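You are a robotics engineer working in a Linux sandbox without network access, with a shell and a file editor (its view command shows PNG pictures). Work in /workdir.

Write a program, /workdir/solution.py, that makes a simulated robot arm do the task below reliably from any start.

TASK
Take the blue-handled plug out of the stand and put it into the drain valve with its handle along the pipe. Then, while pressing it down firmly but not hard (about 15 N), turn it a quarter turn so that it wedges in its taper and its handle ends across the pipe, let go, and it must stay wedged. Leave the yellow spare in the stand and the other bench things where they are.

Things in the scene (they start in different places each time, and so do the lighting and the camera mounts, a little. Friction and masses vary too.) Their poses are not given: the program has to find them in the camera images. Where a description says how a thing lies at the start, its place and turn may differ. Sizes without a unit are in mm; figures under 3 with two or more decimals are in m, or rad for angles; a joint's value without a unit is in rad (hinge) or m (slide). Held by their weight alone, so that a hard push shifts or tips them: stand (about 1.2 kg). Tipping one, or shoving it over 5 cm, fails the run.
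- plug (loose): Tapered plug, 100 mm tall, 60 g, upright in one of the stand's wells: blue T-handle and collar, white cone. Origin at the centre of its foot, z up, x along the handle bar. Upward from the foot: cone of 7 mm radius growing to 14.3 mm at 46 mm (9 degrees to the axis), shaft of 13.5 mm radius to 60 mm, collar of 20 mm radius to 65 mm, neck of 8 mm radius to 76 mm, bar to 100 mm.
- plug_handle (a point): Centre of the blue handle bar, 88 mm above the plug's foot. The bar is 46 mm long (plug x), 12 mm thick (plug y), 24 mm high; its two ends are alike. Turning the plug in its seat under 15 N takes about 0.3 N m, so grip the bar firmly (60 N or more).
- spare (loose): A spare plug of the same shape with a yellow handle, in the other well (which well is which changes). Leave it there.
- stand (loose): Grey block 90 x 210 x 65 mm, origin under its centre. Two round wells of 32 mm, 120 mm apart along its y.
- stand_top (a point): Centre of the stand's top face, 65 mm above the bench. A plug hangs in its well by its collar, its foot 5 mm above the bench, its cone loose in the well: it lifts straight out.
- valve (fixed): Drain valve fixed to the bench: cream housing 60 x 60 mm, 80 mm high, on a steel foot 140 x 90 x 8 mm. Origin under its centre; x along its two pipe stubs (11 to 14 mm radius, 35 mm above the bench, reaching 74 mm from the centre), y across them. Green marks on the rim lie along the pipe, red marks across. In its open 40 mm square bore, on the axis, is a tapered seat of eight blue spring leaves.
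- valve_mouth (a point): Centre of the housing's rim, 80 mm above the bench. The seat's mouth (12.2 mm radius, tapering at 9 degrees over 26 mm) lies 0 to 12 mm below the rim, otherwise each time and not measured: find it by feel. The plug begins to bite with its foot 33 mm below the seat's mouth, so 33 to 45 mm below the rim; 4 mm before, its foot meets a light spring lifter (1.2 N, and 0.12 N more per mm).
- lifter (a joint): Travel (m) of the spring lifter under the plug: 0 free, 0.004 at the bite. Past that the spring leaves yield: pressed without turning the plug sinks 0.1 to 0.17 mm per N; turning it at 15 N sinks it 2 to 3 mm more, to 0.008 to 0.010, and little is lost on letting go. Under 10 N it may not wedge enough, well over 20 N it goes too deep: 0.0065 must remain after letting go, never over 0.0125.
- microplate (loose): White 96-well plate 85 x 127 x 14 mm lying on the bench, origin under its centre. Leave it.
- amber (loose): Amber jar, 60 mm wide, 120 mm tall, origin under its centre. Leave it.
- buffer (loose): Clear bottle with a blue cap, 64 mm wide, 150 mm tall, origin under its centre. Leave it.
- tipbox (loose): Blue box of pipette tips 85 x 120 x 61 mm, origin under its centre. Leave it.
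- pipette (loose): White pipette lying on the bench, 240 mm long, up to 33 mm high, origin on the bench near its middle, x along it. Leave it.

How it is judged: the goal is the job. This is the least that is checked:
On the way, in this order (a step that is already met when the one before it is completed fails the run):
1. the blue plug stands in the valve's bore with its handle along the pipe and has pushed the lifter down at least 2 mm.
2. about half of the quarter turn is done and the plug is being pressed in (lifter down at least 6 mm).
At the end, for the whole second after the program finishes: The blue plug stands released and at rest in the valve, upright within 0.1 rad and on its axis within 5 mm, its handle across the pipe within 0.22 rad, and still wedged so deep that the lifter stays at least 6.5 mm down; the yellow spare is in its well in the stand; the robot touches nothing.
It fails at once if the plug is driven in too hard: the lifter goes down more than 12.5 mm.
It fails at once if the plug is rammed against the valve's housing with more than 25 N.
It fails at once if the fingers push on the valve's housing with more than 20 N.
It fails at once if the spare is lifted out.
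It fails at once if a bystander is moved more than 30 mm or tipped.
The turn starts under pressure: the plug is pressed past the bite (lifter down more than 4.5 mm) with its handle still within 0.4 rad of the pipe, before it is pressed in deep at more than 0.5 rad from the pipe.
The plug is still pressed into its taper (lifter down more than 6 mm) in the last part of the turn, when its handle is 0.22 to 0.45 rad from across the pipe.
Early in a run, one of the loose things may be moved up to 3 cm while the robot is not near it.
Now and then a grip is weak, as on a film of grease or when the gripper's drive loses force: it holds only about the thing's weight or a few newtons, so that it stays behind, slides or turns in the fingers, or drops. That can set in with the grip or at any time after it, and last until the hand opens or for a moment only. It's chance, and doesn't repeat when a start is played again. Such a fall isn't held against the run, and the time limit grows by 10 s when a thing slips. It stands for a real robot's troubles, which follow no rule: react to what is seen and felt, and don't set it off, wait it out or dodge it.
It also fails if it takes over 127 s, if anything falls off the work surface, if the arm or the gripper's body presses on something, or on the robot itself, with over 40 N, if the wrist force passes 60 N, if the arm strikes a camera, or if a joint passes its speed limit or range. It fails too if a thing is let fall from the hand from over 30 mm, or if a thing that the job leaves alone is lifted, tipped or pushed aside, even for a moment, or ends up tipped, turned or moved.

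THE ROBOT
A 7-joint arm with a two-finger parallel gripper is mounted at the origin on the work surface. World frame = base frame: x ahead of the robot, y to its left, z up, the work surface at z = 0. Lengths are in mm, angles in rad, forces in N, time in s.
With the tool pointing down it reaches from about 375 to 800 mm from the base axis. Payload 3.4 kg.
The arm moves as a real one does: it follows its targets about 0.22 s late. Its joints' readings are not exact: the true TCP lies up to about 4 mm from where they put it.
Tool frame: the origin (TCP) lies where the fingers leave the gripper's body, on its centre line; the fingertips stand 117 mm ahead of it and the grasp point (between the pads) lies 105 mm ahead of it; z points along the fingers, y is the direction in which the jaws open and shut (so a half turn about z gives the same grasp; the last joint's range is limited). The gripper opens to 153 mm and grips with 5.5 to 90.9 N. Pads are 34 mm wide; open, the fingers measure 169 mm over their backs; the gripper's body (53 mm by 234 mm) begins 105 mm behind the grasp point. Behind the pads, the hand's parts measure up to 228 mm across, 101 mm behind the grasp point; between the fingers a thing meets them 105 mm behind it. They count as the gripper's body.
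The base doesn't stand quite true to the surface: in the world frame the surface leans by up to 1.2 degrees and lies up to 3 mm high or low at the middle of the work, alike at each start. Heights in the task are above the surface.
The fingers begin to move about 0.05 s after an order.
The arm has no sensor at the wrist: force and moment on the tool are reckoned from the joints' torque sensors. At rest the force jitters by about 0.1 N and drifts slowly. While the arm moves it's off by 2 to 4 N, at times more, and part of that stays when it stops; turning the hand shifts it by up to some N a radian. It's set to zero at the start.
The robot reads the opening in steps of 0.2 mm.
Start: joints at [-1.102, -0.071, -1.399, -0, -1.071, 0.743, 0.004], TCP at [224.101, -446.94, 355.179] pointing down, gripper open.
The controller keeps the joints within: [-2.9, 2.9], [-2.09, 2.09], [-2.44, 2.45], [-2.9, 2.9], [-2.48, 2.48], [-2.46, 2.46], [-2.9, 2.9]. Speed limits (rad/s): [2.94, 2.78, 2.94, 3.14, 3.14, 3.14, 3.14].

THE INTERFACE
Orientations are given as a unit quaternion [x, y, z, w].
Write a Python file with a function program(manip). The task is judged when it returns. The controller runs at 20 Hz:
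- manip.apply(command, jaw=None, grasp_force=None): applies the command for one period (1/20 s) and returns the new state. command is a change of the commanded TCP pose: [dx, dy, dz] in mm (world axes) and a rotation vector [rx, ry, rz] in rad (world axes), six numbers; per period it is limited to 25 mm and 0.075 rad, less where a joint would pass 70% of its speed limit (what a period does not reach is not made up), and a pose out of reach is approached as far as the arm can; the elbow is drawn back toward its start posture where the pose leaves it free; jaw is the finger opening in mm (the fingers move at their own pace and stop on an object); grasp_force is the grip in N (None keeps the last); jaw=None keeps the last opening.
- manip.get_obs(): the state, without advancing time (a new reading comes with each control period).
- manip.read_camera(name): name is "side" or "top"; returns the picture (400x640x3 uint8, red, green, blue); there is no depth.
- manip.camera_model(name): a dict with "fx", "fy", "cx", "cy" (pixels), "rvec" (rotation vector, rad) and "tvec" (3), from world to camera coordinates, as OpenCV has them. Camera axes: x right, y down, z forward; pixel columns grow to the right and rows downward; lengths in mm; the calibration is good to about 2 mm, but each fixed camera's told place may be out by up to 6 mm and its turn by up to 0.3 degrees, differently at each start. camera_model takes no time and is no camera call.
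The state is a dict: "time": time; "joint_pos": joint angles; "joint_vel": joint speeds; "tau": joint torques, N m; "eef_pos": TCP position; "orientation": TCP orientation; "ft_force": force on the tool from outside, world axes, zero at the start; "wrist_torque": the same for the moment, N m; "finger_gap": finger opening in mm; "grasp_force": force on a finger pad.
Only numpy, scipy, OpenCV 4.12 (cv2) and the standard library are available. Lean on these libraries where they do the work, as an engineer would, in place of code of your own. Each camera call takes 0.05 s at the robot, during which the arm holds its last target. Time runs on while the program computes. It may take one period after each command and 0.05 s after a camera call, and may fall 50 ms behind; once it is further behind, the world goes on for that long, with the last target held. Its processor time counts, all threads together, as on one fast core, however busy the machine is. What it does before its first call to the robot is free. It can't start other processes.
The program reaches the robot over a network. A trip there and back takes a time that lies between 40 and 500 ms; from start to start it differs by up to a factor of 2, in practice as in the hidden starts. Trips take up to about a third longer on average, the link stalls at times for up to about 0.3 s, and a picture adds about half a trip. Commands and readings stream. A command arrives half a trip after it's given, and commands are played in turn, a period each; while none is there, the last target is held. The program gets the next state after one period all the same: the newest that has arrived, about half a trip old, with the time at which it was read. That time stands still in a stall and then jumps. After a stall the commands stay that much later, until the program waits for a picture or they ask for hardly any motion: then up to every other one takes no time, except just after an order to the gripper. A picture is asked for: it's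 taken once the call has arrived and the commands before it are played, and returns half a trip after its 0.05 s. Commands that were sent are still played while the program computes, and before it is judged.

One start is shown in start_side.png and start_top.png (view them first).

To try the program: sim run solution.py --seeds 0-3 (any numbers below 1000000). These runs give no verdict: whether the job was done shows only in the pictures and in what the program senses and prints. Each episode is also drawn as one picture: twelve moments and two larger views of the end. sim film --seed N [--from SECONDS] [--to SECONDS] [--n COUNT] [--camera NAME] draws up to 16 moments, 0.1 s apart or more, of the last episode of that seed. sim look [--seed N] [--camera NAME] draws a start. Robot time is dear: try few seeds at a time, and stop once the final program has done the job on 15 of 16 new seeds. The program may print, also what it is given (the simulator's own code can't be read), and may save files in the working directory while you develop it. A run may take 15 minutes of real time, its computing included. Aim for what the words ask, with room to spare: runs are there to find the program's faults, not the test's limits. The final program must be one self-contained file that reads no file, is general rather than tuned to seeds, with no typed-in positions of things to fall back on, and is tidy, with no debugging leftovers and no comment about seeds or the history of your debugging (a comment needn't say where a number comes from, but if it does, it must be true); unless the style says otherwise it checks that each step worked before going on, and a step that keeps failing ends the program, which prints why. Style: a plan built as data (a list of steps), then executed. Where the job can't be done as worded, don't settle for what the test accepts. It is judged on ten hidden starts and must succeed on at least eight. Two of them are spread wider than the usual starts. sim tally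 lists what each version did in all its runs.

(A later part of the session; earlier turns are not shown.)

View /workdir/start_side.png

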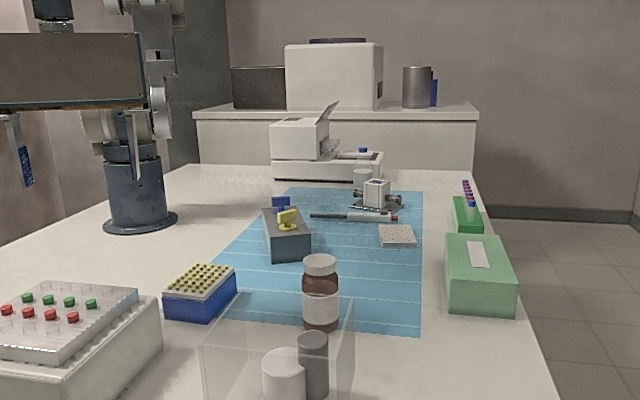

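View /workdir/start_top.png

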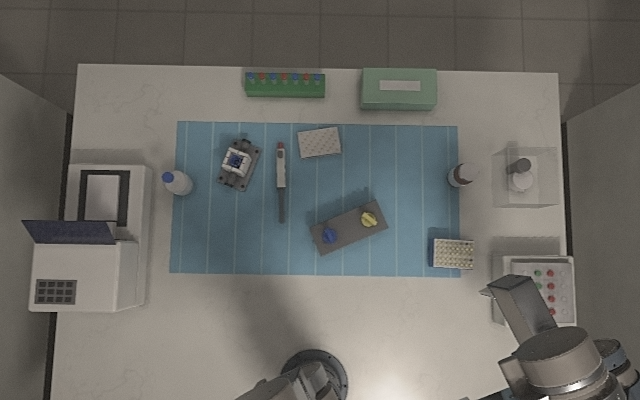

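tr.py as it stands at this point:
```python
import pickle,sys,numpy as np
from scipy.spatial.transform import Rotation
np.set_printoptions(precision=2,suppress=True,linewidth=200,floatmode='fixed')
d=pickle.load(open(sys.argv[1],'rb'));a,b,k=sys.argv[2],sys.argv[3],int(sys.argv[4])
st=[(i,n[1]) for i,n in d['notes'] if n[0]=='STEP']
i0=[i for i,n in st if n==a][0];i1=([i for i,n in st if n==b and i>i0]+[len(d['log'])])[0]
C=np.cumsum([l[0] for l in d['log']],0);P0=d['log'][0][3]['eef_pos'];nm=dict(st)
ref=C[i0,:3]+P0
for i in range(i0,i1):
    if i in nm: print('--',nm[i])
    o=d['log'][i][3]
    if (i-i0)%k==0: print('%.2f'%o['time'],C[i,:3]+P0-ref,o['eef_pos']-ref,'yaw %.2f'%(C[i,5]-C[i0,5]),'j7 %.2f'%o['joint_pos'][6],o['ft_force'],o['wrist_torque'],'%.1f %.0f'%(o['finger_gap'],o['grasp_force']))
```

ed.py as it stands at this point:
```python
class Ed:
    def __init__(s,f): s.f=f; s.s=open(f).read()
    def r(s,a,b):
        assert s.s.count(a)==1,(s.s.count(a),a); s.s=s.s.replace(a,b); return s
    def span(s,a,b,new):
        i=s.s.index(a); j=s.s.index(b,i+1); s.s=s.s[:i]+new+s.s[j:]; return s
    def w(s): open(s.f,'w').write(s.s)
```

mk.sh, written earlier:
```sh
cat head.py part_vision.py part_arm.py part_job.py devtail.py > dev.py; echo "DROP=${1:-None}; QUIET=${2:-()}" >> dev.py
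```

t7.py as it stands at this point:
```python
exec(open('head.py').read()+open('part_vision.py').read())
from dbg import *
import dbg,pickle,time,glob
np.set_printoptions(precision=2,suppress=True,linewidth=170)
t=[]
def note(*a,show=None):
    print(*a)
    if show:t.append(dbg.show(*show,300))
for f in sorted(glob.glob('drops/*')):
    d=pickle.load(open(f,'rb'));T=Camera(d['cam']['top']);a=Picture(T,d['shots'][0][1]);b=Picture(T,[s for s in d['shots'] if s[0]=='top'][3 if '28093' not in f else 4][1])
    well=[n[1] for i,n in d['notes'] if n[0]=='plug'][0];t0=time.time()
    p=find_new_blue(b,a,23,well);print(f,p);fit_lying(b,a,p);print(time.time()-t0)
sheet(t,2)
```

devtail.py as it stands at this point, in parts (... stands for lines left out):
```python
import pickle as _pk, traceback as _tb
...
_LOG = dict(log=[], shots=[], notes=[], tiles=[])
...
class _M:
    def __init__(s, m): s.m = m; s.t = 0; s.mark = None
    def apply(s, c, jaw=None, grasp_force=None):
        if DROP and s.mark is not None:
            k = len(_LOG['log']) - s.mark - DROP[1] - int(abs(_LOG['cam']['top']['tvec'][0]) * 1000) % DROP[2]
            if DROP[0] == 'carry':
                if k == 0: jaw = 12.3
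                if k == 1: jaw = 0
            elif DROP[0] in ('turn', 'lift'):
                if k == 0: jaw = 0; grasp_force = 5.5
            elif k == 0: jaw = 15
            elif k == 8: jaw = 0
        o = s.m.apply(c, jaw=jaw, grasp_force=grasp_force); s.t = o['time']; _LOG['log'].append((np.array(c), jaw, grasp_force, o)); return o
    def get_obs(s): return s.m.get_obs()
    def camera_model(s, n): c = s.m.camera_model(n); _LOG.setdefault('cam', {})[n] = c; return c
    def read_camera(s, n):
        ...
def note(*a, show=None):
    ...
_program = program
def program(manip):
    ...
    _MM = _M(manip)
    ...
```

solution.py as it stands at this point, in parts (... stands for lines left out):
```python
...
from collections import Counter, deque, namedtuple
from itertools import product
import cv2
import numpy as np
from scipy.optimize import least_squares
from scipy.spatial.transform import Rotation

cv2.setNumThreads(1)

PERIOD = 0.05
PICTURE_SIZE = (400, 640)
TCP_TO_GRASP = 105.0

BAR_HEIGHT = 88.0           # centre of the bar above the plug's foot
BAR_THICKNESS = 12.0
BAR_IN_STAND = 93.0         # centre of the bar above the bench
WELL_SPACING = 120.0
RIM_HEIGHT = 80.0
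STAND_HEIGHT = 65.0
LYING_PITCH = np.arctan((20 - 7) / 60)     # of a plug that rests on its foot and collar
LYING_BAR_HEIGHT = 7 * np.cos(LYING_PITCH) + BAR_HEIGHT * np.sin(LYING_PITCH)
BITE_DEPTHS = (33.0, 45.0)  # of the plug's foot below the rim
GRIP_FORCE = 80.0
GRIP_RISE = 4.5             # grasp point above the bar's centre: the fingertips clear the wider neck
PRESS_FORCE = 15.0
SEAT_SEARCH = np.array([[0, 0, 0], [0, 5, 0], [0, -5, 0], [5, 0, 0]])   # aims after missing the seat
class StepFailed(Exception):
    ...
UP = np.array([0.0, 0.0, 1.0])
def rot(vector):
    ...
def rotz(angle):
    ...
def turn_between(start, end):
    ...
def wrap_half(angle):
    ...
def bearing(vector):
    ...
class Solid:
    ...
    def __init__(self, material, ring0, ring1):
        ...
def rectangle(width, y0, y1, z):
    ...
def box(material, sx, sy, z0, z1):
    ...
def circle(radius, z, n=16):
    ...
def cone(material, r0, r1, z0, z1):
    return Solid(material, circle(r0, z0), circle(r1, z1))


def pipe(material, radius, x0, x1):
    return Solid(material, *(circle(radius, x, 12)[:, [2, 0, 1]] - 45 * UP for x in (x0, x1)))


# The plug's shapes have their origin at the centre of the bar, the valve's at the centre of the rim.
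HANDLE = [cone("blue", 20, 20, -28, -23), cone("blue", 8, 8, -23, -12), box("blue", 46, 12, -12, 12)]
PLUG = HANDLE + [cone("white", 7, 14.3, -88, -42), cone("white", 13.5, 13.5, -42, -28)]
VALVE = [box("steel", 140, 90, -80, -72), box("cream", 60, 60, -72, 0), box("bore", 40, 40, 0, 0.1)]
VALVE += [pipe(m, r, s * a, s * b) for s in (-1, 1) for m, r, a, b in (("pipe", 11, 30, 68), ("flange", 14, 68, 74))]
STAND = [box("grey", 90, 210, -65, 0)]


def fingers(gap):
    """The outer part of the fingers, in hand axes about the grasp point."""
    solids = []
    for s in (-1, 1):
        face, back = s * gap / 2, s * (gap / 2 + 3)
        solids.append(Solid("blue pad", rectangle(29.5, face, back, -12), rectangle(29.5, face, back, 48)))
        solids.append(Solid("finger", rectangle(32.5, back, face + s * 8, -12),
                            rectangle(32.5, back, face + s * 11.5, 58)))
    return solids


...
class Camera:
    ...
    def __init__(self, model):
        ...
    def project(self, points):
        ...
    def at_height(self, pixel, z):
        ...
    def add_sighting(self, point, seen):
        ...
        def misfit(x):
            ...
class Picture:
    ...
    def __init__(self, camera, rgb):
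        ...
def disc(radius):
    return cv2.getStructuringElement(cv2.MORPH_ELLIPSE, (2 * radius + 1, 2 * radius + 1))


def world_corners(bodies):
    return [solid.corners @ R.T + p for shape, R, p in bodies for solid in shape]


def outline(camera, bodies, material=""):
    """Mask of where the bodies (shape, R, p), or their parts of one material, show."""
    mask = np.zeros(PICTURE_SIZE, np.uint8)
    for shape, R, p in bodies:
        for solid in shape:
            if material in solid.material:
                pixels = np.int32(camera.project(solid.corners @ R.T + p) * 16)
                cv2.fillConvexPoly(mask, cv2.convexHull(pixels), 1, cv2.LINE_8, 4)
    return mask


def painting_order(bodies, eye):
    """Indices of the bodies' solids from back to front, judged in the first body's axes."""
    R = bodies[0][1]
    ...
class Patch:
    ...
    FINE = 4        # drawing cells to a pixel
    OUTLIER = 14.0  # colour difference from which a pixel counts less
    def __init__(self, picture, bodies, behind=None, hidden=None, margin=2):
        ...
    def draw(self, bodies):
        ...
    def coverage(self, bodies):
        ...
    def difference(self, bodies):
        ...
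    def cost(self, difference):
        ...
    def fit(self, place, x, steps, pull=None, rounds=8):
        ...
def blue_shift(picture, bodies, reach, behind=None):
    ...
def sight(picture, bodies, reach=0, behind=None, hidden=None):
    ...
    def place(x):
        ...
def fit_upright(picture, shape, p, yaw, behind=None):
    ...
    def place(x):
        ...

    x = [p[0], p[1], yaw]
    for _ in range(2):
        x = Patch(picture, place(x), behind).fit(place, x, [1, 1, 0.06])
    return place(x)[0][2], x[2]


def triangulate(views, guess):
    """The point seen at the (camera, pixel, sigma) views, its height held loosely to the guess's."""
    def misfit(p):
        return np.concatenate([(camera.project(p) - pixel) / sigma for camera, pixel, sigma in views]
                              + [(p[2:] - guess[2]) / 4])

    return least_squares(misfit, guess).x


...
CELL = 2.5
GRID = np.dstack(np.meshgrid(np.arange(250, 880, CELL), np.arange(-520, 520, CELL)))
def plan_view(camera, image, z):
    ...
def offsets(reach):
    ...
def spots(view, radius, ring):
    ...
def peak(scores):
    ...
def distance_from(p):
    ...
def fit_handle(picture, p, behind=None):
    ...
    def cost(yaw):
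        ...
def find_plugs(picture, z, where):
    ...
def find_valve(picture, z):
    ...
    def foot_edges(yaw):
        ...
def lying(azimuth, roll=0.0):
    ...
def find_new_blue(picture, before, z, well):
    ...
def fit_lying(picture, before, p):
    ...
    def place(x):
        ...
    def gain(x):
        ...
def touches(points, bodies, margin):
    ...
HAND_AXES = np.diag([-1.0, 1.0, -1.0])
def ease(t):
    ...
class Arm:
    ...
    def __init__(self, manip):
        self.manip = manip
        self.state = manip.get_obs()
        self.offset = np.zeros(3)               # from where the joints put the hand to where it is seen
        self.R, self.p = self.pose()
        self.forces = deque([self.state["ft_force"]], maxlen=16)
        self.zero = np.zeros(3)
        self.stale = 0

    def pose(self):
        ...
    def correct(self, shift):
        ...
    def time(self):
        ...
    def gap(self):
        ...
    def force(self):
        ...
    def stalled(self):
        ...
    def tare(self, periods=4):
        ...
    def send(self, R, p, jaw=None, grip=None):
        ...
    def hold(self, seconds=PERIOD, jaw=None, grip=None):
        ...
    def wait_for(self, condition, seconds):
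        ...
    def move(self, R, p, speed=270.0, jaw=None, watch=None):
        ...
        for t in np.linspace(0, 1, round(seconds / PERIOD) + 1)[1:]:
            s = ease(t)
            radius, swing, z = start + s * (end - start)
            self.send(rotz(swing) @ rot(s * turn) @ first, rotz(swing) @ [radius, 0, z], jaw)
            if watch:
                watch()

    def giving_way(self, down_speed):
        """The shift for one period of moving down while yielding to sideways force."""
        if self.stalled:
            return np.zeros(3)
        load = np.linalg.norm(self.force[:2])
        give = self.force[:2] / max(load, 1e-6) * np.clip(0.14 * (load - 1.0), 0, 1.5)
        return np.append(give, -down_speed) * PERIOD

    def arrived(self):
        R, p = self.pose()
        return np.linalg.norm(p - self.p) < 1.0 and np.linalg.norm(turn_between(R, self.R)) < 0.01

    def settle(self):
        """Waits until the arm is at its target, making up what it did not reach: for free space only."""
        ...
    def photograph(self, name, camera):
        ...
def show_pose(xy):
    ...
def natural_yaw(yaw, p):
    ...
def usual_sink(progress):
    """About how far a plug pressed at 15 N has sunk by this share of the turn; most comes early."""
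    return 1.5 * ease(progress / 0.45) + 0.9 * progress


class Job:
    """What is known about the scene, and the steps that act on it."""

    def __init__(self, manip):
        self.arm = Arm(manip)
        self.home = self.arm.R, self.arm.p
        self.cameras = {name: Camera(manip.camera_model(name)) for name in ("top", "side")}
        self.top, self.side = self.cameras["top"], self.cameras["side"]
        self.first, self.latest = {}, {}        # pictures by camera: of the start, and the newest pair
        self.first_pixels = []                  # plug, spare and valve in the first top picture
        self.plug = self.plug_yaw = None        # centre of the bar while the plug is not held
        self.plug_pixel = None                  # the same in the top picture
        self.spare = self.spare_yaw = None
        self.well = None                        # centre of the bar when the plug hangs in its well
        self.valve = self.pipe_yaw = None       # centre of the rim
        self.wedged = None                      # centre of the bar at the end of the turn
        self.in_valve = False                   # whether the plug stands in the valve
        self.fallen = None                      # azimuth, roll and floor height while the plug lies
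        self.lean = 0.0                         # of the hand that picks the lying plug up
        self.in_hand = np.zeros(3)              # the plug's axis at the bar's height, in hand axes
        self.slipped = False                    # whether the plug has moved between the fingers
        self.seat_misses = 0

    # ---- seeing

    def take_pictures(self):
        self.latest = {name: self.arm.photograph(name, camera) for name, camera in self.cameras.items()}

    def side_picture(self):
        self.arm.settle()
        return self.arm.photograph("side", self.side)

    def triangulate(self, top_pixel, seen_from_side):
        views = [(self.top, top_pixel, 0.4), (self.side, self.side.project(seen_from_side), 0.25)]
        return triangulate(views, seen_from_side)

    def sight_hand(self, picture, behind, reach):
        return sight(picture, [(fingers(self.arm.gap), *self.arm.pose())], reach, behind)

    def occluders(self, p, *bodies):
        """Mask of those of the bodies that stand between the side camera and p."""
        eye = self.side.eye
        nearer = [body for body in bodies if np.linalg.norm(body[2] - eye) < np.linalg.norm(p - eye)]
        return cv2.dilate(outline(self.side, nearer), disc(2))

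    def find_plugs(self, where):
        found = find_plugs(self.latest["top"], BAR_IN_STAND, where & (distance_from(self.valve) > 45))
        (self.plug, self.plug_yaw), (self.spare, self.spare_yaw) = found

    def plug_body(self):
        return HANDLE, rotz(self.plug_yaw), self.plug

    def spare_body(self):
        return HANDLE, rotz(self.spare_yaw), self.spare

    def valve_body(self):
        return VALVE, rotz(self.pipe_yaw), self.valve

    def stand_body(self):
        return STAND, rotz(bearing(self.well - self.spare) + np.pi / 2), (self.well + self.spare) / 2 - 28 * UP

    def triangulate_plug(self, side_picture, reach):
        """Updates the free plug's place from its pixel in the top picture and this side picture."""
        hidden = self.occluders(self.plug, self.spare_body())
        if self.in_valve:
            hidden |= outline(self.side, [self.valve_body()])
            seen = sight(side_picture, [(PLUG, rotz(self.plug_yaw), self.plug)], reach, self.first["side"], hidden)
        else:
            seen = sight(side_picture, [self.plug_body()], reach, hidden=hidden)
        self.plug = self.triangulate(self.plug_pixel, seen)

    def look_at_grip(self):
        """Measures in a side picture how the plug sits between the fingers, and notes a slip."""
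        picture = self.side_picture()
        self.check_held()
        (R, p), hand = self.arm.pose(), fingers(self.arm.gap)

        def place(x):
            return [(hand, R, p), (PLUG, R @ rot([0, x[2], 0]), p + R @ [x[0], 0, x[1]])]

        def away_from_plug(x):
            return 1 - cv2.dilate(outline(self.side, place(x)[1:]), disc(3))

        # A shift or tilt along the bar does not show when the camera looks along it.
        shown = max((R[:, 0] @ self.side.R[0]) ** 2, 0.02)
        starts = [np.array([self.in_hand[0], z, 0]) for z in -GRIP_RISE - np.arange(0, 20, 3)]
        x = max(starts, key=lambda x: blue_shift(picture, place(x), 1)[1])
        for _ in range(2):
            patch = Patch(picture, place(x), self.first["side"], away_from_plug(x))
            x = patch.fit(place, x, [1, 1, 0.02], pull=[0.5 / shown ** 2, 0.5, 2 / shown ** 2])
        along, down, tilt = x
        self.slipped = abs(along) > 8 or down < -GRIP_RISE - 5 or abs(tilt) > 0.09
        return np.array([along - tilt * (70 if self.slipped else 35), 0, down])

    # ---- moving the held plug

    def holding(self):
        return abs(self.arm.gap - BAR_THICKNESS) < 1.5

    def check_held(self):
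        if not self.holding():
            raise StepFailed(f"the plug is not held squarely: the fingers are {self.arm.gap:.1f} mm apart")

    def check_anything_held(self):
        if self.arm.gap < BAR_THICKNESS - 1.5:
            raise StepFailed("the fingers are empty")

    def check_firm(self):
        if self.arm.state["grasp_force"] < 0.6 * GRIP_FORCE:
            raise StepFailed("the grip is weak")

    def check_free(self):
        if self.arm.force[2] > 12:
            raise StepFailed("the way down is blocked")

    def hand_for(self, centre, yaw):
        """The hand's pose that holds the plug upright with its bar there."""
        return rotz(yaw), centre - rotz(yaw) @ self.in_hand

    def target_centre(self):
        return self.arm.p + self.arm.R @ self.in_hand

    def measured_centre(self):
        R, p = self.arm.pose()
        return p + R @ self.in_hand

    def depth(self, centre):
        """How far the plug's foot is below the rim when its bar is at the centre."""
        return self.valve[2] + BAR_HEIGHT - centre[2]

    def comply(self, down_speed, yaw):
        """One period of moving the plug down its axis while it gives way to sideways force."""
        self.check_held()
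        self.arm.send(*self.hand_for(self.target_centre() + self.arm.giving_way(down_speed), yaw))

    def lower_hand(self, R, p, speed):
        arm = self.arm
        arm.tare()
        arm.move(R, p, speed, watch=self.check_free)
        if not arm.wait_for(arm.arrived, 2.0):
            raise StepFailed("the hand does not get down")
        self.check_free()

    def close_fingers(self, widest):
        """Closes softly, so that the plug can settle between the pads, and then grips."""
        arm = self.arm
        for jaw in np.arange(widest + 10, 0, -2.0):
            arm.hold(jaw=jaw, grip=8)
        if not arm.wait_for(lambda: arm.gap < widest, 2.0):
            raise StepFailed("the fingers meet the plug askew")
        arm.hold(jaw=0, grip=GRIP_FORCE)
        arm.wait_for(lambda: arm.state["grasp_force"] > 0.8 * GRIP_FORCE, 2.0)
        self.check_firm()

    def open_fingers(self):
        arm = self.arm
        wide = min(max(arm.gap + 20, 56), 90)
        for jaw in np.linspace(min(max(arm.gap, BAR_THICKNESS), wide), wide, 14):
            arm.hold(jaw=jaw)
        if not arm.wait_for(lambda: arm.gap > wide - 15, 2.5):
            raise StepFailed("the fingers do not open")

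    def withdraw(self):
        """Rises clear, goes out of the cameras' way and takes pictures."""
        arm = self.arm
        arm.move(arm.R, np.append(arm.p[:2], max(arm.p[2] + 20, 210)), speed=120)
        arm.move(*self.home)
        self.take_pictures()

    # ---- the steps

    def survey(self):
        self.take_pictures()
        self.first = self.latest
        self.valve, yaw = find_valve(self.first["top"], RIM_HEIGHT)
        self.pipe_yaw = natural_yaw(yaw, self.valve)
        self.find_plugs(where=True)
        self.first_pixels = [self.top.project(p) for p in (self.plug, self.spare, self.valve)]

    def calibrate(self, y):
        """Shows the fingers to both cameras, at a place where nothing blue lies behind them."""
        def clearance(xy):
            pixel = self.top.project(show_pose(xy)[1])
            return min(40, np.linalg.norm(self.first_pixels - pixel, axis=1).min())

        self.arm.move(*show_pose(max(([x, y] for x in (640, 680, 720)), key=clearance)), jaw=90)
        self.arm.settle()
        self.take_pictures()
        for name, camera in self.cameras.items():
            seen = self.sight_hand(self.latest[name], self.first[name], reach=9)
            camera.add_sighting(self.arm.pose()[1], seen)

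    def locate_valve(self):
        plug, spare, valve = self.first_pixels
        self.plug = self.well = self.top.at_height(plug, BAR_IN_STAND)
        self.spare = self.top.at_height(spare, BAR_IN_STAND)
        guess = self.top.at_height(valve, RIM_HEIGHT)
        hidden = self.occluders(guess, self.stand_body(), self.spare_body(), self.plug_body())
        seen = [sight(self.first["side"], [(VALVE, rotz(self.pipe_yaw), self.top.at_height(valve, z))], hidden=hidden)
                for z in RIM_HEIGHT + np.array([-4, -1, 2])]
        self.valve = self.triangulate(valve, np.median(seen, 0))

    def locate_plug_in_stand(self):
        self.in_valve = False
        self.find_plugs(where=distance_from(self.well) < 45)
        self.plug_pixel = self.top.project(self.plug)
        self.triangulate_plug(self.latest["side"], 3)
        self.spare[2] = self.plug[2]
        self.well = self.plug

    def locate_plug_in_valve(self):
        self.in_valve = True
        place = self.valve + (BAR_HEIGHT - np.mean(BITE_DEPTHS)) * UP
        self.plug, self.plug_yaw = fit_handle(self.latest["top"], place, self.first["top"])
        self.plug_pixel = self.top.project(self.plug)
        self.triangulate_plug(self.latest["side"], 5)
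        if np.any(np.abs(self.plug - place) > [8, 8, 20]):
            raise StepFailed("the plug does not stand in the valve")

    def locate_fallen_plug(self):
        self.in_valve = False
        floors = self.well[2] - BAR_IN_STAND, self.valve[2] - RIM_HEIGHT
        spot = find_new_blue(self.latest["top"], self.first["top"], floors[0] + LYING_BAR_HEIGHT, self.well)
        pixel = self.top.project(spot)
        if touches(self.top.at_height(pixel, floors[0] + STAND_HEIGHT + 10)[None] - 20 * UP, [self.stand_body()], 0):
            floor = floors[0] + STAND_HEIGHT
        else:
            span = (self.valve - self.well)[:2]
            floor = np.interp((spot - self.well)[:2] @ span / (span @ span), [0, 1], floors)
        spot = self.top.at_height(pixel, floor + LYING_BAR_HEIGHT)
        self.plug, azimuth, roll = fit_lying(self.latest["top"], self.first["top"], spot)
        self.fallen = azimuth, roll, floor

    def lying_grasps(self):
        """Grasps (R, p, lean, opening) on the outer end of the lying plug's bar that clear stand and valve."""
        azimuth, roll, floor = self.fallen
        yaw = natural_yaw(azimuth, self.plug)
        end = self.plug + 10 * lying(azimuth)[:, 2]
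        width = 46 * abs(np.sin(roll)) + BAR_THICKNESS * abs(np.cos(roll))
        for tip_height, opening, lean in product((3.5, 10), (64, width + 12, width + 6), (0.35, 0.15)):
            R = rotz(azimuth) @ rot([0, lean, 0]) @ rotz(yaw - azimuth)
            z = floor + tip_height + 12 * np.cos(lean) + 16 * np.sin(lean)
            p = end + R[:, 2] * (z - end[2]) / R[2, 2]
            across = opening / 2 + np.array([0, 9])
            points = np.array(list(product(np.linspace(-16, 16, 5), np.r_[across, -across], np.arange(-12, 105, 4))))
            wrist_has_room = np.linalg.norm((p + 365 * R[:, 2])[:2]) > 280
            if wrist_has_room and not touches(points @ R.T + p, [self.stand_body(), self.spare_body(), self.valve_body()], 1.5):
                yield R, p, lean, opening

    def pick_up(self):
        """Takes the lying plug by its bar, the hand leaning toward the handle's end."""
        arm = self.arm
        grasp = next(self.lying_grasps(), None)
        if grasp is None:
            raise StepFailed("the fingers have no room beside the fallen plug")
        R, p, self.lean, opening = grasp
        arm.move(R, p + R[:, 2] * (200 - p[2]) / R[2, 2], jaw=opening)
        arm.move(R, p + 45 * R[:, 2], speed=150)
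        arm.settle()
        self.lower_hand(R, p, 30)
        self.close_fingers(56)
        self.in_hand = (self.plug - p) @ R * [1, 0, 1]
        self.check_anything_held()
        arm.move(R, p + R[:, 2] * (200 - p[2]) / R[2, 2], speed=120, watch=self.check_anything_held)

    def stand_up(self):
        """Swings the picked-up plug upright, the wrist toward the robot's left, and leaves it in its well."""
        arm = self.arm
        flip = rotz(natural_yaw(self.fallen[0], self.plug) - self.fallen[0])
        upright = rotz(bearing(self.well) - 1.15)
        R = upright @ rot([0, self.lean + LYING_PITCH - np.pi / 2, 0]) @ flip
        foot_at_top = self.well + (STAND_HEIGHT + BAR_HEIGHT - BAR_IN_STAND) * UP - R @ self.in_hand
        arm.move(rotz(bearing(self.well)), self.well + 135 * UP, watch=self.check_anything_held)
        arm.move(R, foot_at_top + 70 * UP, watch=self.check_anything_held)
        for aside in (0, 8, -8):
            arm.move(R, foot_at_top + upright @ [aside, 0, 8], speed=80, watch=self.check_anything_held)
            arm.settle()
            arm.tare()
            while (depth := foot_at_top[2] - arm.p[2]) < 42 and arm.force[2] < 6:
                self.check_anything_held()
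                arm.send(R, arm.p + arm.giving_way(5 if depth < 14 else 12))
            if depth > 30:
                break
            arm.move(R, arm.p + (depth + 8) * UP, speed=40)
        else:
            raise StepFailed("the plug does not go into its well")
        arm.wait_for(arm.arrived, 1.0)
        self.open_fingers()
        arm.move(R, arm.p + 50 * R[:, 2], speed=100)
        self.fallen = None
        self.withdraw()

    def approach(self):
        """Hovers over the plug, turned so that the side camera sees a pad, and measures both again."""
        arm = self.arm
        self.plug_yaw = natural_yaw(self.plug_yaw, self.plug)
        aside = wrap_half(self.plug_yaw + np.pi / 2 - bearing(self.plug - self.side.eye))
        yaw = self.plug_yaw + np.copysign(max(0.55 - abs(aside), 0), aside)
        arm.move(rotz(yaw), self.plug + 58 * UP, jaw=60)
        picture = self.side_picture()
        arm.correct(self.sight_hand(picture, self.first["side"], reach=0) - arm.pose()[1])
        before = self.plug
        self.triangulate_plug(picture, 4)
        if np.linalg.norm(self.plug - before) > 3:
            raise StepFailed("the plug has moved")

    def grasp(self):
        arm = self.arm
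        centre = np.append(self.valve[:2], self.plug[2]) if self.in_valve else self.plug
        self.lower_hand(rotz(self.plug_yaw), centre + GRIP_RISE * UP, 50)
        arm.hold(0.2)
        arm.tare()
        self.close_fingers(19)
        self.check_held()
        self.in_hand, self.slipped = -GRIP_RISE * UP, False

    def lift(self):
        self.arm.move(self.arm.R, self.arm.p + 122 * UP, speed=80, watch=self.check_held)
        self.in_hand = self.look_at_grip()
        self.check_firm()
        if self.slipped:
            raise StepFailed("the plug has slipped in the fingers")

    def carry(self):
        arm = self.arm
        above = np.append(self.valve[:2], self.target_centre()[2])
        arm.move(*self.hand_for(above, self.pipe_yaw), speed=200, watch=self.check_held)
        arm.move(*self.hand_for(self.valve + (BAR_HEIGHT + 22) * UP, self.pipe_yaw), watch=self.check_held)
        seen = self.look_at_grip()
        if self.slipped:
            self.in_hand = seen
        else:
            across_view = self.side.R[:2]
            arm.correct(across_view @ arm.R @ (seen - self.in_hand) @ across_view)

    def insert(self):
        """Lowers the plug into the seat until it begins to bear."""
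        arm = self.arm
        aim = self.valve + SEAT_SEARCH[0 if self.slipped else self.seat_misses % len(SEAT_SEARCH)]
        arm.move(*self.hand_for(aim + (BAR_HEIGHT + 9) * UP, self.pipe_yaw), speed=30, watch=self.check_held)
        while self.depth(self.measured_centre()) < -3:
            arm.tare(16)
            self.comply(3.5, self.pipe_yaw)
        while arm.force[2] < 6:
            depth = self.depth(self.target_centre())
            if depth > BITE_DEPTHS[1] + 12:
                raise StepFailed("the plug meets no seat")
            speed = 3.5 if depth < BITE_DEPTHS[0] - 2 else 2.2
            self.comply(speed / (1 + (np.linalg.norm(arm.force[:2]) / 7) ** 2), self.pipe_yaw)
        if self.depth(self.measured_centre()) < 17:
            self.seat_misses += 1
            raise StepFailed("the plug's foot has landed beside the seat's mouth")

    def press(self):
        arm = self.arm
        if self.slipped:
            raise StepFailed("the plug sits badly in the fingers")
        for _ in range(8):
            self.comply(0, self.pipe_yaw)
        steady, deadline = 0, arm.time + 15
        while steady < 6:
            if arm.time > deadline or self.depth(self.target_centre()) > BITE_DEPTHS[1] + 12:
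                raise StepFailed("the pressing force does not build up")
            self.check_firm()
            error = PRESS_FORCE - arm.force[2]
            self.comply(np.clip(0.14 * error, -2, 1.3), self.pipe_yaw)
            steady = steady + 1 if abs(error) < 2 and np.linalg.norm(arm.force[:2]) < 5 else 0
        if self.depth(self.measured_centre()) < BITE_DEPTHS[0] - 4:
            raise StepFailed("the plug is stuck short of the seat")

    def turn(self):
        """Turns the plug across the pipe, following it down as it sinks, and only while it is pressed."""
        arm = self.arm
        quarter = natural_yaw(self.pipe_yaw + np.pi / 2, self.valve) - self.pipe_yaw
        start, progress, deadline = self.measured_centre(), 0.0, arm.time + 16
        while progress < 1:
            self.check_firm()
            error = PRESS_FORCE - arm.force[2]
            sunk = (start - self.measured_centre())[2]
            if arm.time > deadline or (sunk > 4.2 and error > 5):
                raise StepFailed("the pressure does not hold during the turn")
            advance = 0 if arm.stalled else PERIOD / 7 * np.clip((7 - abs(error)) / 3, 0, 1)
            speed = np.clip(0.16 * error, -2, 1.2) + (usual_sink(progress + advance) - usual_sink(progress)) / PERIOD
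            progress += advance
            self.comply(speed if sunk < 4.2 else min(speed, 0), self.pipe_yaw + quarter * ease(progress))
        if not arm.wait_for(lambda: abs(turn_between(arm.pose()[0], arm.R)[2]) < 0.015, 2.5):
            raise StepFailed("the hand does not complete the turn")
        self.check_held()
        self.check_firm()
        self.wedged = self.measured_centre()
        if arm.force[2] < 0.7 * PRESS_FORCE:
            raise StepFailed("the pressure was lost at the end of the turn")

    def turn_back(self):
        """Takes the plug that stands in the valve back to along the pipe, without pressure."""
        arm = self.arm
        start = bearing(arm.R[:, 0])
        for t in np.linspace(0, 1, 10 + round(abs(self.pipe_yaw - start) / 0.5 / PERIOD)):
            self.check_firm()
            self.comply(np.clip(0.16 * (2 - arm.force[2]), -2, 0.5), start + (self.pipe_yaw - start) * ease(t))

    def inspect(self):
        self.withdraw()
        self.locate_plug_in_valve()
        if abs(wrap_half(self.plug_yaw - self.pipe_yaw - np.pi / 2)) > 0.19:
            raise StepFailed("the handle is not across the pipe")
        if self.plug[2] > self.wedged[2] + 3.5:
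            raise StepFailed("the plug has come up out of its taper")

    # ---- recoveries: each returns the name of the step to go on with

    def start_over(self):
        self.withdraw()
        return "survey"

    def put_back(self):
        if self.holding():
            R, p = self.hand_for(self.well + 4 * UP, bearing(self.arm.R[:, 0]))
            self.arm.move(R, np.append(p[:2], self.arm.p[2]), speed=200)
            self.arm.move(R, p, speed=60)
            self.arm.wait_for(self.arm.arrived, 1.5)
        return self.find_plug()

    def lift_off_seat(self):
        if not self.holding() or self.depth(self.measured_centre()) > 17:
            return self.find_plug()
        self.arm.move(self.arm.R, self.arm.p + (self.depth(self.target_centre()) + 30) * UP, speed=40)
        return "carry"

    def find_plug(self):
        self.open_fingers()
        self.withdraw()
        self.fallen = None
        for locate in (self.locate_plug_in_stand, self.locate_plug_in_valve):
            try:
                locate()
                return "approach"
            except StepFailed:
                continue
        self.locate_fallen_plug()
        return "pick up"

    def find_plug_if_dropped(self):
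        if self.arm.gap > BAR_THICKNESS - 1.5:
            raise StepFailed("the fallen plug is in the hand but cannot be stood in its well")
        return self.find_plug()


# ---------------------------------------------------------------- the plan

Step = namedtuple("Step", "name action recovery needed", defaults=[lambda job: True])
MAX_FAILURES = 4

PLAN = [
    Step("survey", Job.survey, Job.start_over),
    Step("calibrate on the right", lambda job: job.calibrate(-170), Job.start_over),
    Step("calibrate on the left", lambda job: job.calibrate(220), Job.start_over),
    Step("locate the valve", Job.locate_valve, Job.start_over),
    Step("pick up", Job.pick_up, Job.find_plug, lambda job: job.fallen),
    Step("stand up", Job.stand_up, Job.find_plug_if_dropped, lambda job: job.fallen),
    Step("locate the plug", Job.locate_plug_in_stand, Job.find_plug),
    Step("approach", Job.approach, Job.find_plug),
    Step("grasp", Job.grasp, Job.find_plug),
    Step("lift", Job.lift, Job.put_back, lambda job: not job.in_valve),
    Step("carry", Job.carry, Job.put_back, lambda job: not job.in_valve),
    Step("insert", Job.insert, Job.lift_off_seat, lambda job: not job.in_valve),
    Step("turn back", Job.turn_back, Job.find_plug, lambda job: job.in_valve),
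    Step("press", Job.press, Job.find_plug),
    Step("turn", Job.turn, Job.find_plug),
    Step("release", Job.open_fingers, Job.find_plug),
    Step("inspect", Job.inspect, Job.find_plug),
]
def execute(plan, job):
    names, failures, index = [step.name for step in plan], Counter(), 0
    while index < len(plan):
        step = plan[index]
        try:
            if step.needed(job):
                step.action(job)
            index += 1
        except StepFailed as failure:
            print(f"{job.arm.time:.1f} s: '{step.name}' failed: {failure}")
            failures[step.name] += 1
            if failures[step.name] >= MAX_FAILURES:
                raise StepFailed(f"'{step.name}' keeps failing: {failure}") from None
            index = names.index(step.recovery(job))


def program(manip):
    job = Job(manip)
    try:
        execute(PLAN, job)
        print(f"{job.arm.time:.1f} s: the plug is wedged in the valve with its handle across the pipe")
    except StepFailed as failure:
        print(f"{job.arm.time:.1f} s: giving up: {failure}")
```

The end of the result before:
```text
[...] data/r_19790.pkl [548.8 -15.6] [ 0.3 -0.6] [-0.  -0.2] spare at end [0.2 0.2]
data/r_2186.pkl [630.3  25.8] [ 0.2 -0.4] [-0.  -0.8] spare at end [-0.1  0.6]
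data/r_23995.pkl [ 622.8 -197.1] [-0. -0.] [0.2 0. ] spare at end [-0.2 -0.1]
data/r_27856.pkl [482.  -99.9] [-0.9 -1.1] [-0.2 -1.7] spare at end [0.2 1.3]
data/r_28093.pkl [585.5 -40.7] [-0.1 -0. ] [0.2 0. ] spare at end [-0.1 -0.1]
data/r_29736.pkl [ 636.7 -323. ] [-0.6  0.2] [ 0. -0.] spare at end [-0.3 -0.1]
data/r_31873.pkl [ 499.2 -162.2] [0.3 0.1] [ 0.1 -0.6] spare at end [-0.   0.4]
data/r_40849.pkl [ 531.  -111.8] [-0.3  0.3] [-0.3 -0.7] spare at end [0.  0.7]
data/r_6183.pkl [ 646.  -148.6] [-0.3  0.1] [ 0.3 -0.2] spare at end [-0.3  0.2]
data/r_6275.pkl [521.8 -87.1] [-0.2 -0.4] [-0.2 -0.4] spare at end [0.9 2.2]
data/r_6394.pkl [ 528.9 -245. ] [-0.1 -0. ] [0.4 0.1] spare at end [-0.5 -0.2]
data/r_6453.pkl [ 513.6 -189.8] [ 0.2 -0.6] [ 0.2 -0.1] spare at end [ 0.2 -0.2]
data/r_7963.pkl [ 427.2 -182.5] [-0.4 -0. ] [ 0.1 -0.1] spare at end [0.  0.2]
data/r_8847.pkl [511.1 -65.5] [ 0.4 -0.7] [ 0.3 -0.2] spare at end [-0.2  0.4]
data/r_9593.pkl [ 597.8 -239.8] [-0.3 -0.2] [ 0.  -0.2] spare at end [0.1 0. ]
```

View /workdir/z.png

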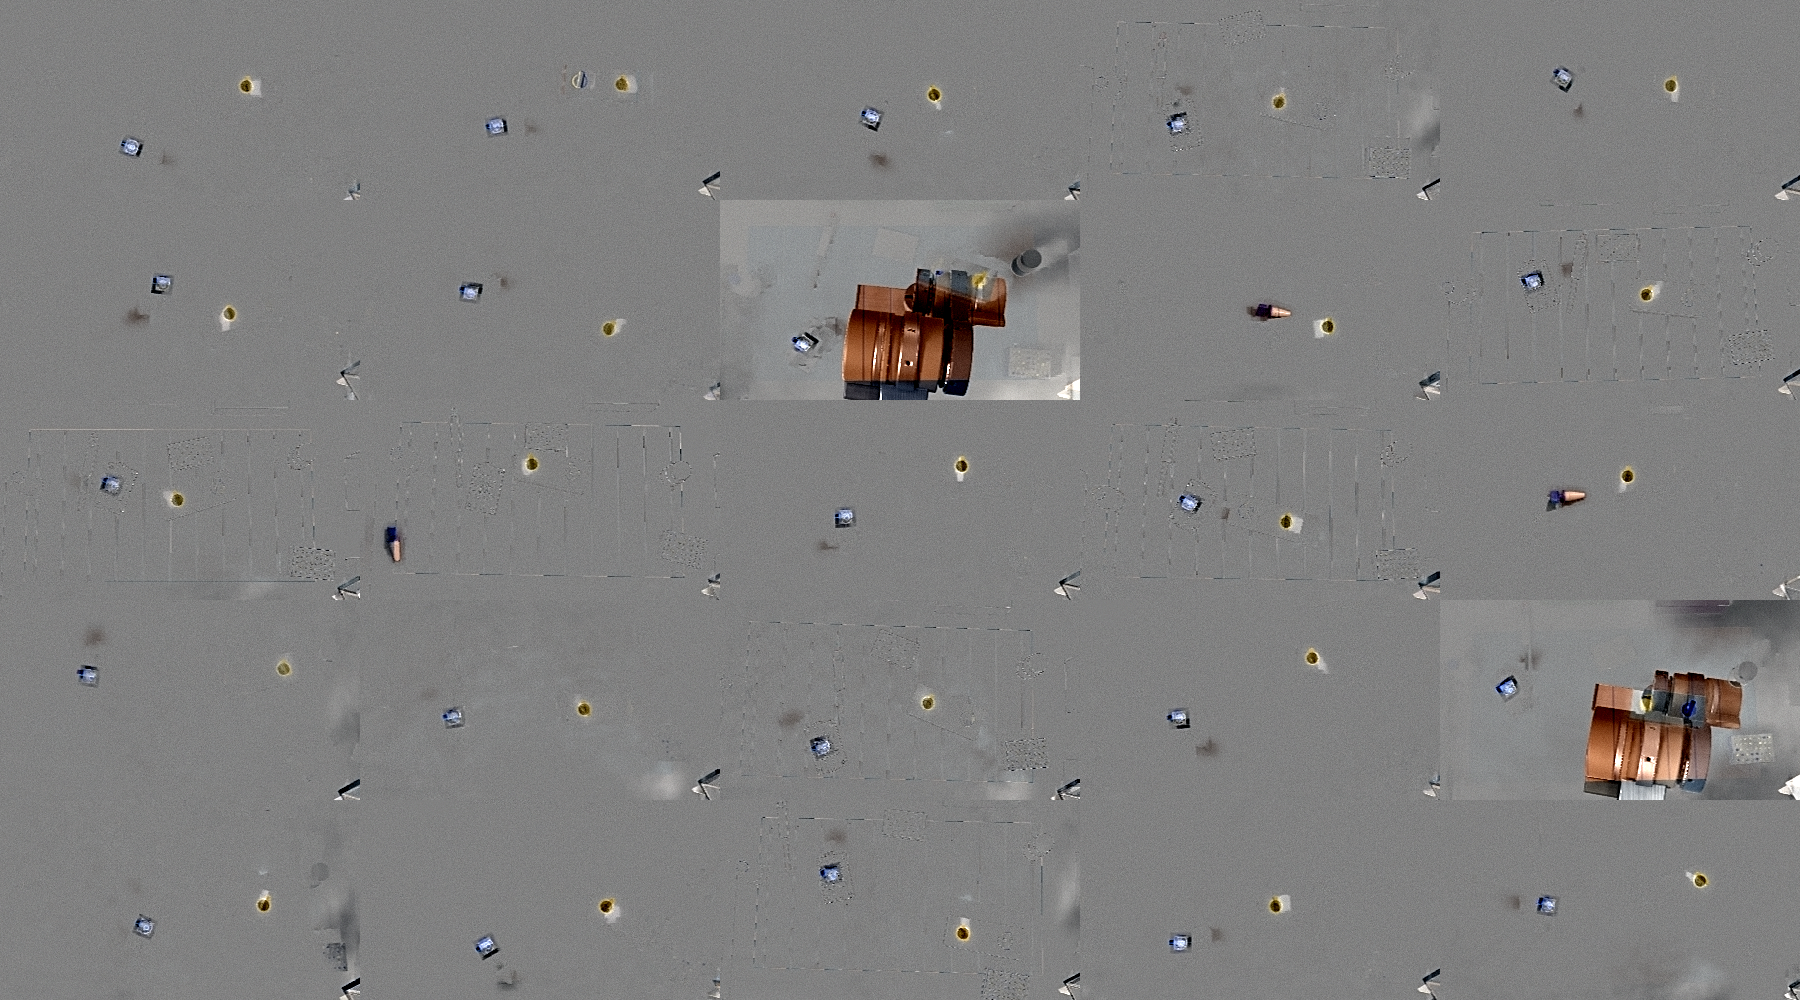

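```bash
cd /workdir; python3 tr.py data/r_1069.pkl "stand up" "locate the plug" 5 | awk '$1>58.5 && $1<67.5'
```

```text
58.58 [168.95  21.05 -83.36] [168.90  20.75 -80.21] yaw 0.14 j7 -1.14 [4.10 2.14 0.64] [ 1.65 -0.51 -0.31] 11.6 80
58.83 [168.95  21.05 -84.61] [168.94  20.98 -81.18] yaw 0.14 j7 -1.14 [3.87 1.86 0.98] [ 1.66 -0.48 -0.30] 11.6 80
59.06 [168.95  21.05 -85.86] [168.93  21.00 -82.33] yaw 0.14 j7 -1.14 [4.68 1.75 0.94] [ 1.64 -0.57 -0.36] 11.6 80
59.32 [168.95  21.05 -87.11] [168.94  21.00 -83.59] yaw 0.14 j7 -1.13 [4.72 2.03 1.03] [ 1.67 -0.59 -0.36] 11.6 80
59.58 [168.95  21.05 -88.36] [168.94  21.00 -84.88] yaw 0.14 j7 -1.13 [4.14 2.37 0.88] [ 1.72 -0.51 -0.32] 11.6 80
59.83 [168.95  21.05 -89.61] [168.94  21.01 -86.18] yaw 0.14 j7 -1.13 [4.04 1.80 0.97] [ 1.65 -0.51 -0.31] 11.6 80
60.08 [168.95  21.05 -90.86] [168.94  21.01 -87.42] yaw 0.14 j7 -1.13 [4.22 2.04 0.95] [ 1.67 -0.52 -0.32] 11.6 80
60.32 [168.95  21.05 -92.11] [168.94  21.01 -88.59] yaw 0.14 j7 -1.13 [4.14 1.72 0.93] [ 1.63 -0.51 -0.32] 11.6 80
60.58 [168.95  21.05 -93.36] [168.94  21.01 -89.88] yaw 0.14 j7 -1.12 [3.70 2.10 0.65] [ 1.65 -0.46 -0.28] 11.6 80
60.83 [168.95  21.05 -94.61] [168.97  21.02 -91.10] yaw 0.14 j7 -1.12 [3.81 1.68 0.85] [ 1.61 -0.47 -0.29] 11.6 80
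61.08 [168.95  21.05 -95.86] [169.01  21.03 -92.30] yaw 0.14 j7 -1.12 [3.99 1.77 1.21] [ 1.65 -0.50 -0.31] 11.6 80
61.33 [168.95  21.05 -97.11] [169.06  21.05 -93.50] yaw 0.14 j7 -1.12 [3.97 1.50 0.63] [ 1.57 -0.49 -0.30] 11.6 80
61.58 [168.95  21.05 -98.36] [169.12  21.07 -94.73] yaw 0.14 j7 -1.12 [3.70 1.11 0.82] [ 1.55 -0.45 -0.28] 11.6 80
61.83 [168.95  21.05 -99.61] [168.96  21.04 -96.12] yaw 0.14 j7 -1.11 [4.35 1.25 0.83] [ 1.57 -0.54 -0.33] 11.6 80
62.06 [ 168.95   21.05 -100.86] [168.93  21.03 -97.33] yaw 0.14 j7 -1.11 [3.82 1.62 0.88] [ 1.61 -0.46 -0.29] 11.6 80
62.33 [ 168.95   21.05 -102.11] [168.90  21.03 -98.68] yaw 0.14 j7 -1.11 [3.93 1.41 1.53] [ 1.63 -0.49 -0.30] 11.6 80
62.58 [ 168.95   21.05 -104.76] [168.87  21.03 -99.94] yaw 0.14 j7 -1.11 [3.85 1.70 1.69] [ 1.68 -0.47 -0.30] 11.6 80
62.83 [ 168.95   21.05 -107.76] [ 168.81   21.03 -101.19] yaw 0.14 j7 -1.11 [3.80 1.97 1.93] [ 1.74 -0.47 -0.28] 11.6 80
63.08 [ 168.95   21.05 -110.76] [ 168.67   20.99 -102.83] yaw 0.14 j7 -1.10 [4.50 2.17 1.57] [ 1.74 -0.57 -0.35] 11.6 80
63.33 [ 168.95   21.05 -113.76] [ 168.83   21.09 -105.73] yaw 0.14 j7 -1.10 [4.03 2.15 0.68] [ 1.67 -0.50 -0.31] 11.6 80
63.58 [ 168.95   21.05 -116.76] [ 168.95   21.20 -108.67] yaw 0.14 j7 -1.10 [3.83 1.68 0.26] [ 1.57 -0.46 -0.28] 11.6 80
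63.83 [ 168.95   21.05 -119.76] [ 168.95   21.22 -111.56] yaw 0.14 j7 -1.09 [4.67 1.55 1.12] [ 1.46 -0.58 -0.37] 11.6 80
64.08 [ 168.95   21.05 -122.76] [ 168.87   20.95 -114.48] yaw 0.14 j7 -1.09 [ 4.27 -0.04  2.14] [ 1.14 -0.53 -0.37] 11.6 80
64.33 [ 168.95   21.01 -125.76] [ 168.77   20.72 -117.38] yaw 0.14 j7 -1.08 [ 4.13 -0.40  3.48] [ 0.86 -0.51 -0.39] 11.6 80
64.37 [ 168.94   20.98 -127.56] [ 168.75   20.69 -117.85] yaw 0.14 j7 -1.08 [ 3.98 -0.46  3.47] [ 0.79 -0.49 -0.39] 11.6 80
64.82 [ 168.92   20.92 -129.96] [ 168.89   20.95 -123.20] yaw 0.14 j7 -1.07 [ 3.53 -1.18  2.92] [ 0.75 -0.43 -0.36] 11.6 80
65.08 [ 168.92   20.90 -130.56] [ 168.96   21.00 -124.29] yaw 0.14 j7 -1.07 [ 3.41 -1.32  3.77] [ 0.78 -0.39 -0.41] 11.6 80
65.33 [ 168.92   20.90 -130.56] [ 168.86   20.97 -127.10] yaw 0.14 j7 -1.07 [ 3.38 -1.64  4.14] [ 0.80 -0.40 -0.36] 11.6 80
65.58 [ 168.92   20.90 -130.56] [ 168.89   20.94 -129.62] yaw 0.14 j7 -1.07 [ 3.10 -1.53  3.11] [ 0.94 -0.37 -0.36] 11.6 80
65.83 [ 168.92   20.90 -130.56] [ 168.86   20.93 -130.48] yaw 0.14 j7 -1.06 [ 2.73 -1.23  3.50] [ 1.06 -0.30 -0.37] 11.6 80
66.07 [ 168.92   20.90 -130.56] [ 168.90   20.92 -130.55] yaw 0.14 j7 -1.06 [ 2.50 -1.47  3.27] [ 1.01 -0.27 -0.43] 11.6 80
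66.32 [ 168.92   20.90 -130.56] [ 169.24   21.04 -130.78] yaw 0.14 j7 -1.06 [3.23 1.87 2.58] [ 1.62 -0.39 -0.25] 22.2 0
66.56 [ 168.92   20.90 -130.56] [ 169.11   20.95 -130.65] yaw 0.14 j7 -1.06 [3.54 2.07 2.11] [ 1.61 -0.44 -0.28] 38.5 0
66.83 [ 169.09   35.89 -121.16] [ 169.03   20.88 -130.50] yaw 0.14 j7 -1.06 [3.25 2.13 1.78] [ 1.58 -0.40 -0.24] 55.0 0
67.06 [ 168.47   62.00 -104.60] [ 168.96   20.84 -130.47] yaw 0.14 j7 -1.06 [3.38 2.19 1.70] [ 1.59 -0.41 -0.26] 56.0 0
67.33 [168.42  63.17 -85.39] [ 168.31   22.88 -128.95] yaw 0.14 j7 -1.06 [ 4.38  1.16 -0.56] [ 1.42 -0.56 -0.34] 56.0 0
```

```bash
cd /workdir; python3 - <<'E'
from ed import Ed
import re
e=Ed('part_job.py')
e.span("            arm.settle()\n            arm.tare()\n            while (depth","        else:\n            raise StepFailed(\"the plug does not go",'''            if self.lower_into_well(foot_at_top[2]):
                break
            arm.move(R, np.append(arm.p[:2], foot_at_top[2] + 8), speed=40)
''')
e.r('''    def stand_up(self):''','''    def lower_into_well(self, z_at_top):
        """Lowers the foot 40 mm into the well; false if it lands beside it."""
        arm = self.arm
        arm.settle()
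        arm.tare()
        while arm.force[2] < 6:
            self.check_anything_held()
            depth, sideways = z_at_top - arm.pose()[1][2], arm.force * [1, 1, 0]
            if depth > 2 and np.linalg.norm(sideways) > 2:
                # The cone touches the well's edge, so it is off centre by the room it has at this depth.
                room = max(9 - 0.16 * depth, 2.5)
                arm.move(arm.R, arm.p + 0.8 * room * sideways / np.linalg.norm(sideways))
                arm.wait_for(arm.arrived, 1.5)
                arm.hold(0.3)
                arm.tare()
            if z_at_top - arm.p[2] > 40:
                return True
            arm.send(arm.R, arm.p - (0 if arm.stalled else 6) * PERIOD * UP)
        return z_at_top - arm.pose()[1][2] > 32

    def stand_up(self):''')
e.r("self.well + 4 * UP","self.well + 18 * UP")
e.span("        self.check_held()\n        self.arm.send(*self.hand_for","    def lower_hand",'''        arm = self.arm
        self.check_held()
        load = np.linalg.norm(arm.force[:2])
        give = arm.force[:2] / max(load, 1e-6) * np.clip(0.14 * (load - 1.0), 0, 1.5)
        velocity = np.zeros(3) if arm.stalled else np.append(give, -down_speed)
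        arm.send(*self.hand_for(self.target_centre() + velocity * PERIOD, yaw))

''')
e.span("    def triangulate(self","    def sight_hand",'''    def triangulate(self, top_pixel, seen):
        """The point at a pixel of the top picture that the side camera sees in line with `seen`."""
        side_pixel = self.side.project(seen)

        def misfit(p):
            return np.r_[(self.top.project(p) - top_pixel) / 0.4, (self.side.project(p) - side_pixel) / 0.25,
                         (p[2] - seen[2]) / 4]

        return least_squares(misfit, seen).x

''')
e.s=e.s.replace("self.find_plugs(","self.find_handles(").replace("def find_plugs(self","def find_handles(self")
e.s=re.sub(r"find_plug\b","search_for_plug",e.s).replace("find_plug_if_dropped","search_if_dropped")
e.r('''            if wrist_has_room and not touches(points @ R.T + p, [self.stand_body(), self.spare_body(), self.valve_body()], 1.5):''','''            if wrist_has_room and not touches(points @ R.T + p, obstacles, 1.5):''')
e.r("        for tip_height,","        obstacles = [self.stand_body(), self.spare_body(), self.valve_body()]\n        for tip_height,")
e.r("(p + 365 * R[:, 2])","(p + WRIST_TO_GRASP * R[:, 2])")
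e.r('''        if arm.force[2] < 0.7 * PRESS_FORCE:''','''        self.report(f"turned under {arm.force[2]:.1f} N; the plug sank {(start - self.wedged)[2]:.1f} mm")
        if arm.force[2] < 0.7 * PRESS_FORCE:''')
e.span("        if abs(wrap_half(self.plug_yaw - self.pipe_yaw - np.pi / 2)) > 0.19","    # ---- recoveries",'''        askew, rise = abs(wrap_half(self.plug_yaw - self.pipe_yaw - np.pi / 2)), (self.plug - self.wedged)[2]
        self.report(f"seen {askew:.2f} rad from across the pipe, {rise:+.1f} mm from the height it was left at")
        if askew > 0.19:
            raise StepFailed("the handle is not across the pipe")
        if rise > 3.5:
            raise StepFailed("the plug has come up out of its taper")

''')
e.r("    # ---- seeing\n",'''    def report(self, text):
        print(f"{self.arm.time:.1f} s: {text}")

    # ---- seeing
''')
e.r('''print(f"{job.arm.time:.1f} s: '{step.name}' failed: {failure}")''','''job.report(f"'{step.name}' failed: {failure}")''')
e.r('''print(f"{job.arm.time:.1f} s: the plug is wedged''','''job.report("the plug is wedged''')
e.r('''print(f"{job.arm.time:.1f} s: giving up''','''job.report(f"giving up''')
e.r("    def survey(self):\n",'    def survey(self):\n        """Finds valve and plugs roughly, with the cameras as they are told."""\n')
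e.r("    def locate_valve(self):\n",'    def locate_valve(self):\n        """Measures the valve in the first pictures again, with the corrected cameras."""\n')
e.r("    def carry(self):\n",'    def carry(self):\n        """Brings the plug over the valve and lines it up by the side camera."""\n')
e.r("    def press(self):\n",'    def press(self):\n        """Lets the readings catch up, then builds up the pressing force with the handle along the pipe."""\n')
e.r("    def inspect(self):\n",'    def inspect(self):\n        """Checks from a distance that the released plug has stayed as it was left."""\n')
e.r("    def search_for_plug(self):\n",'    def search_for_plug(self):\n        """Lets go, steps back and looks for the plug in the stand, in the valve and on the bench."""\n')
e.r("        self.seat_misses = 0\n","        self.seat_misses = 0                    # times that the foot has landed beside the seat\n")
e.r("Step = namedtuple","# A step is skipped when it is not needed. When it fails, its recovery says where the plan goes on.\nStep = namedtuple")
e.r("    # ---- moving the held plug","    # ---- holding and moving")
e.w()
Ed('part_arm.py').span("    def giving_way","    def arrived","").r("        self.stale = 0\n","        self.stale = 0                          # periods for which no new reading has come\n").w()
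e=Ed('part_vision.py')
e.span("def triangulate(views","# ------","")
e.r("The outer part of the fingers, in hand axes about the grasp point.","The outer part of the fingers as they look in the pictures, in hand axes about the grasp point.")
e.r("# The plug's shapes have their origin at the centre of the bar, the valve's at the centre of the rim.","# Origins: the centre of the plug's bar, of the valve's rim and of the stand's top.")
e.r('''VALVE += [pipe(m, r, s * a, s * b) for s in (-1, 1) for m, r, a, b in (("pipe", 11, 30, 68), ("flange", 14, 68, 74))]''','''VALVE += [pipe("pipe", 11, 30 * s, 68 * s) for s in (-1, 1)] + [pipe("flange", 14, 68 * s, 74 * s) for s in (-1, 1)]''')
e.r('''def outline(camera, bodies, material=""):
    """Mask of where the bodies (shape, R, p), or their parts of one material, show."""
    mask = np.zeros(PICTURE_SIZE, np.uint8)
    for shape, R, p in bodies:
        for solid in shape:
            if material in solid.material:
                pixels = np.int32(camera.project(solid.corners @ R.T + p) * 16)
                cv2.fillConvexPoly(mask, cv2.convexHull(pixels), 1, cv2.LINE_8, 4)
''','''def outline(camera, bodies):
    """Mask of where the bodies, each given as (shape, R, p), show."""
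    mask = np.zeros(PICTURE_SIZE, np.uint8)
    for corners in world_corners(bodies):
        cv2.fillConvexPoly(mask, cv2.convexHull(np.int32(camera.project(corners) * 16)), 1, cv2.LINE_8, 4)
''')
e.w()
Ed('head.py').r("TCP_TO_GRASP = 105.0\n","TCP_TO_GRASP = 105.0\nWRIST_TO_GRASP = 365.0\n").w()
e=Ed('devtail.py')
e.r("if DROP[0] == 'carry':\n                if k == 0: jaw = 12.3\n                if k == 1: jaw = 0\n            elif","if").w()
E
cat head.py part_vision.py part_arm.py part_job.py | grep -v '^ *note(' > solution.py; awk 'length>120' solution.py; wc -l solution.py; python3 -c "import solution"; sh mk.sh "('carry',12,12)" "('hand','blue','offset','valve','plug')"; sim run dev.py --seeds 27-28
```

```text
1124 solution.py
seed 27: ran (107.71 s, 1.46 s of it while the program computed)
  peaks (forces smoothed over 0.04 s; joint_speed as a share of its limit): {'wrist_N': 29.6, 'joint_speed': 0.69}
  printed:
    17.2 grasp 11.78 [-0.09 -0.32 -0.89] 79.98
    19.5 grip [-0.64 -3.72  0.02] 0.46
    21.6 s: 'carry' failed: the plug is not held squarely: the fingers are 14.0 mm apart
    26.3 lying [658.52  95.79   6.1    2.81] 583.19
    26.3 pick [665.5   94.5   18.16] 0.35 64.0
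    39.8 picked 30.96 [ 1.7  -1.22  1.68]
    66.0 s: 'locate the plug' failed: the two plugs do not show in the stand
    67.4 lying [667.98 -66.18   0.06   1.52] 704.43
    67.4 pick [675.06 -65.76  17.75] 0.35 64.0
    80.9 picked 45.6 [1.19 0.83 0.87]
    106.0 s: 'stand up' failed: the plug does not go into its well
    106.0 s: giving up: the fallen plug is in the hand but cannot be stood in its well
    /workdir/data/r_13613.pkl
seed 28: ran (33.82 s, 2.06 s of it while the program computed)
  peaks (forces smoothed over 0.04 s; joint_speed as a share of its limit): {'wrist_N': 4.37, 'joint_speed': 0.31}
  printed:
    14.8 grasp 11.78 [-0.56  0.18  3.96] 80.11
    17.0 grip [ 0.19 -4.32 -0.01] 0.3
    18.9 s: 'carry' failed: the plug is not held squarely: the fingers are 13.9 mm apart
    23.0 lying [553.35  50.08   5.52   0.61] 559.01
    24.0 s: 'pick up' failed: the fingers have no room beside the fallen plug
    25.6 lying [552.91  49.77   5.51   0.64] 558.27
    26.7 s: 'pick up' failed: the fingers have no room beside the fallen plug
    28.3 lying [553.9   50.86   5.54   0.56] 559.39
    29.4 s: 'pick up' failed: the fingers have no room beside the fallen plug
    31.0 lying [552.51  49.14   5.5    0.68] 558.97
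    32.1 s: 'pick up' failed: the fingers have no room beside the fallen plug
    32.1 s: giving up: 'pick up' keeps failing: the fingers have no room beside the fallen plug
    /workdir/data/r_630.pkl
seed 27 drawn, picture: /workdir/pics/film_43_27.png
seed 28 drawn, picture: /workdir/pics/film_43_28.png
2 run
```

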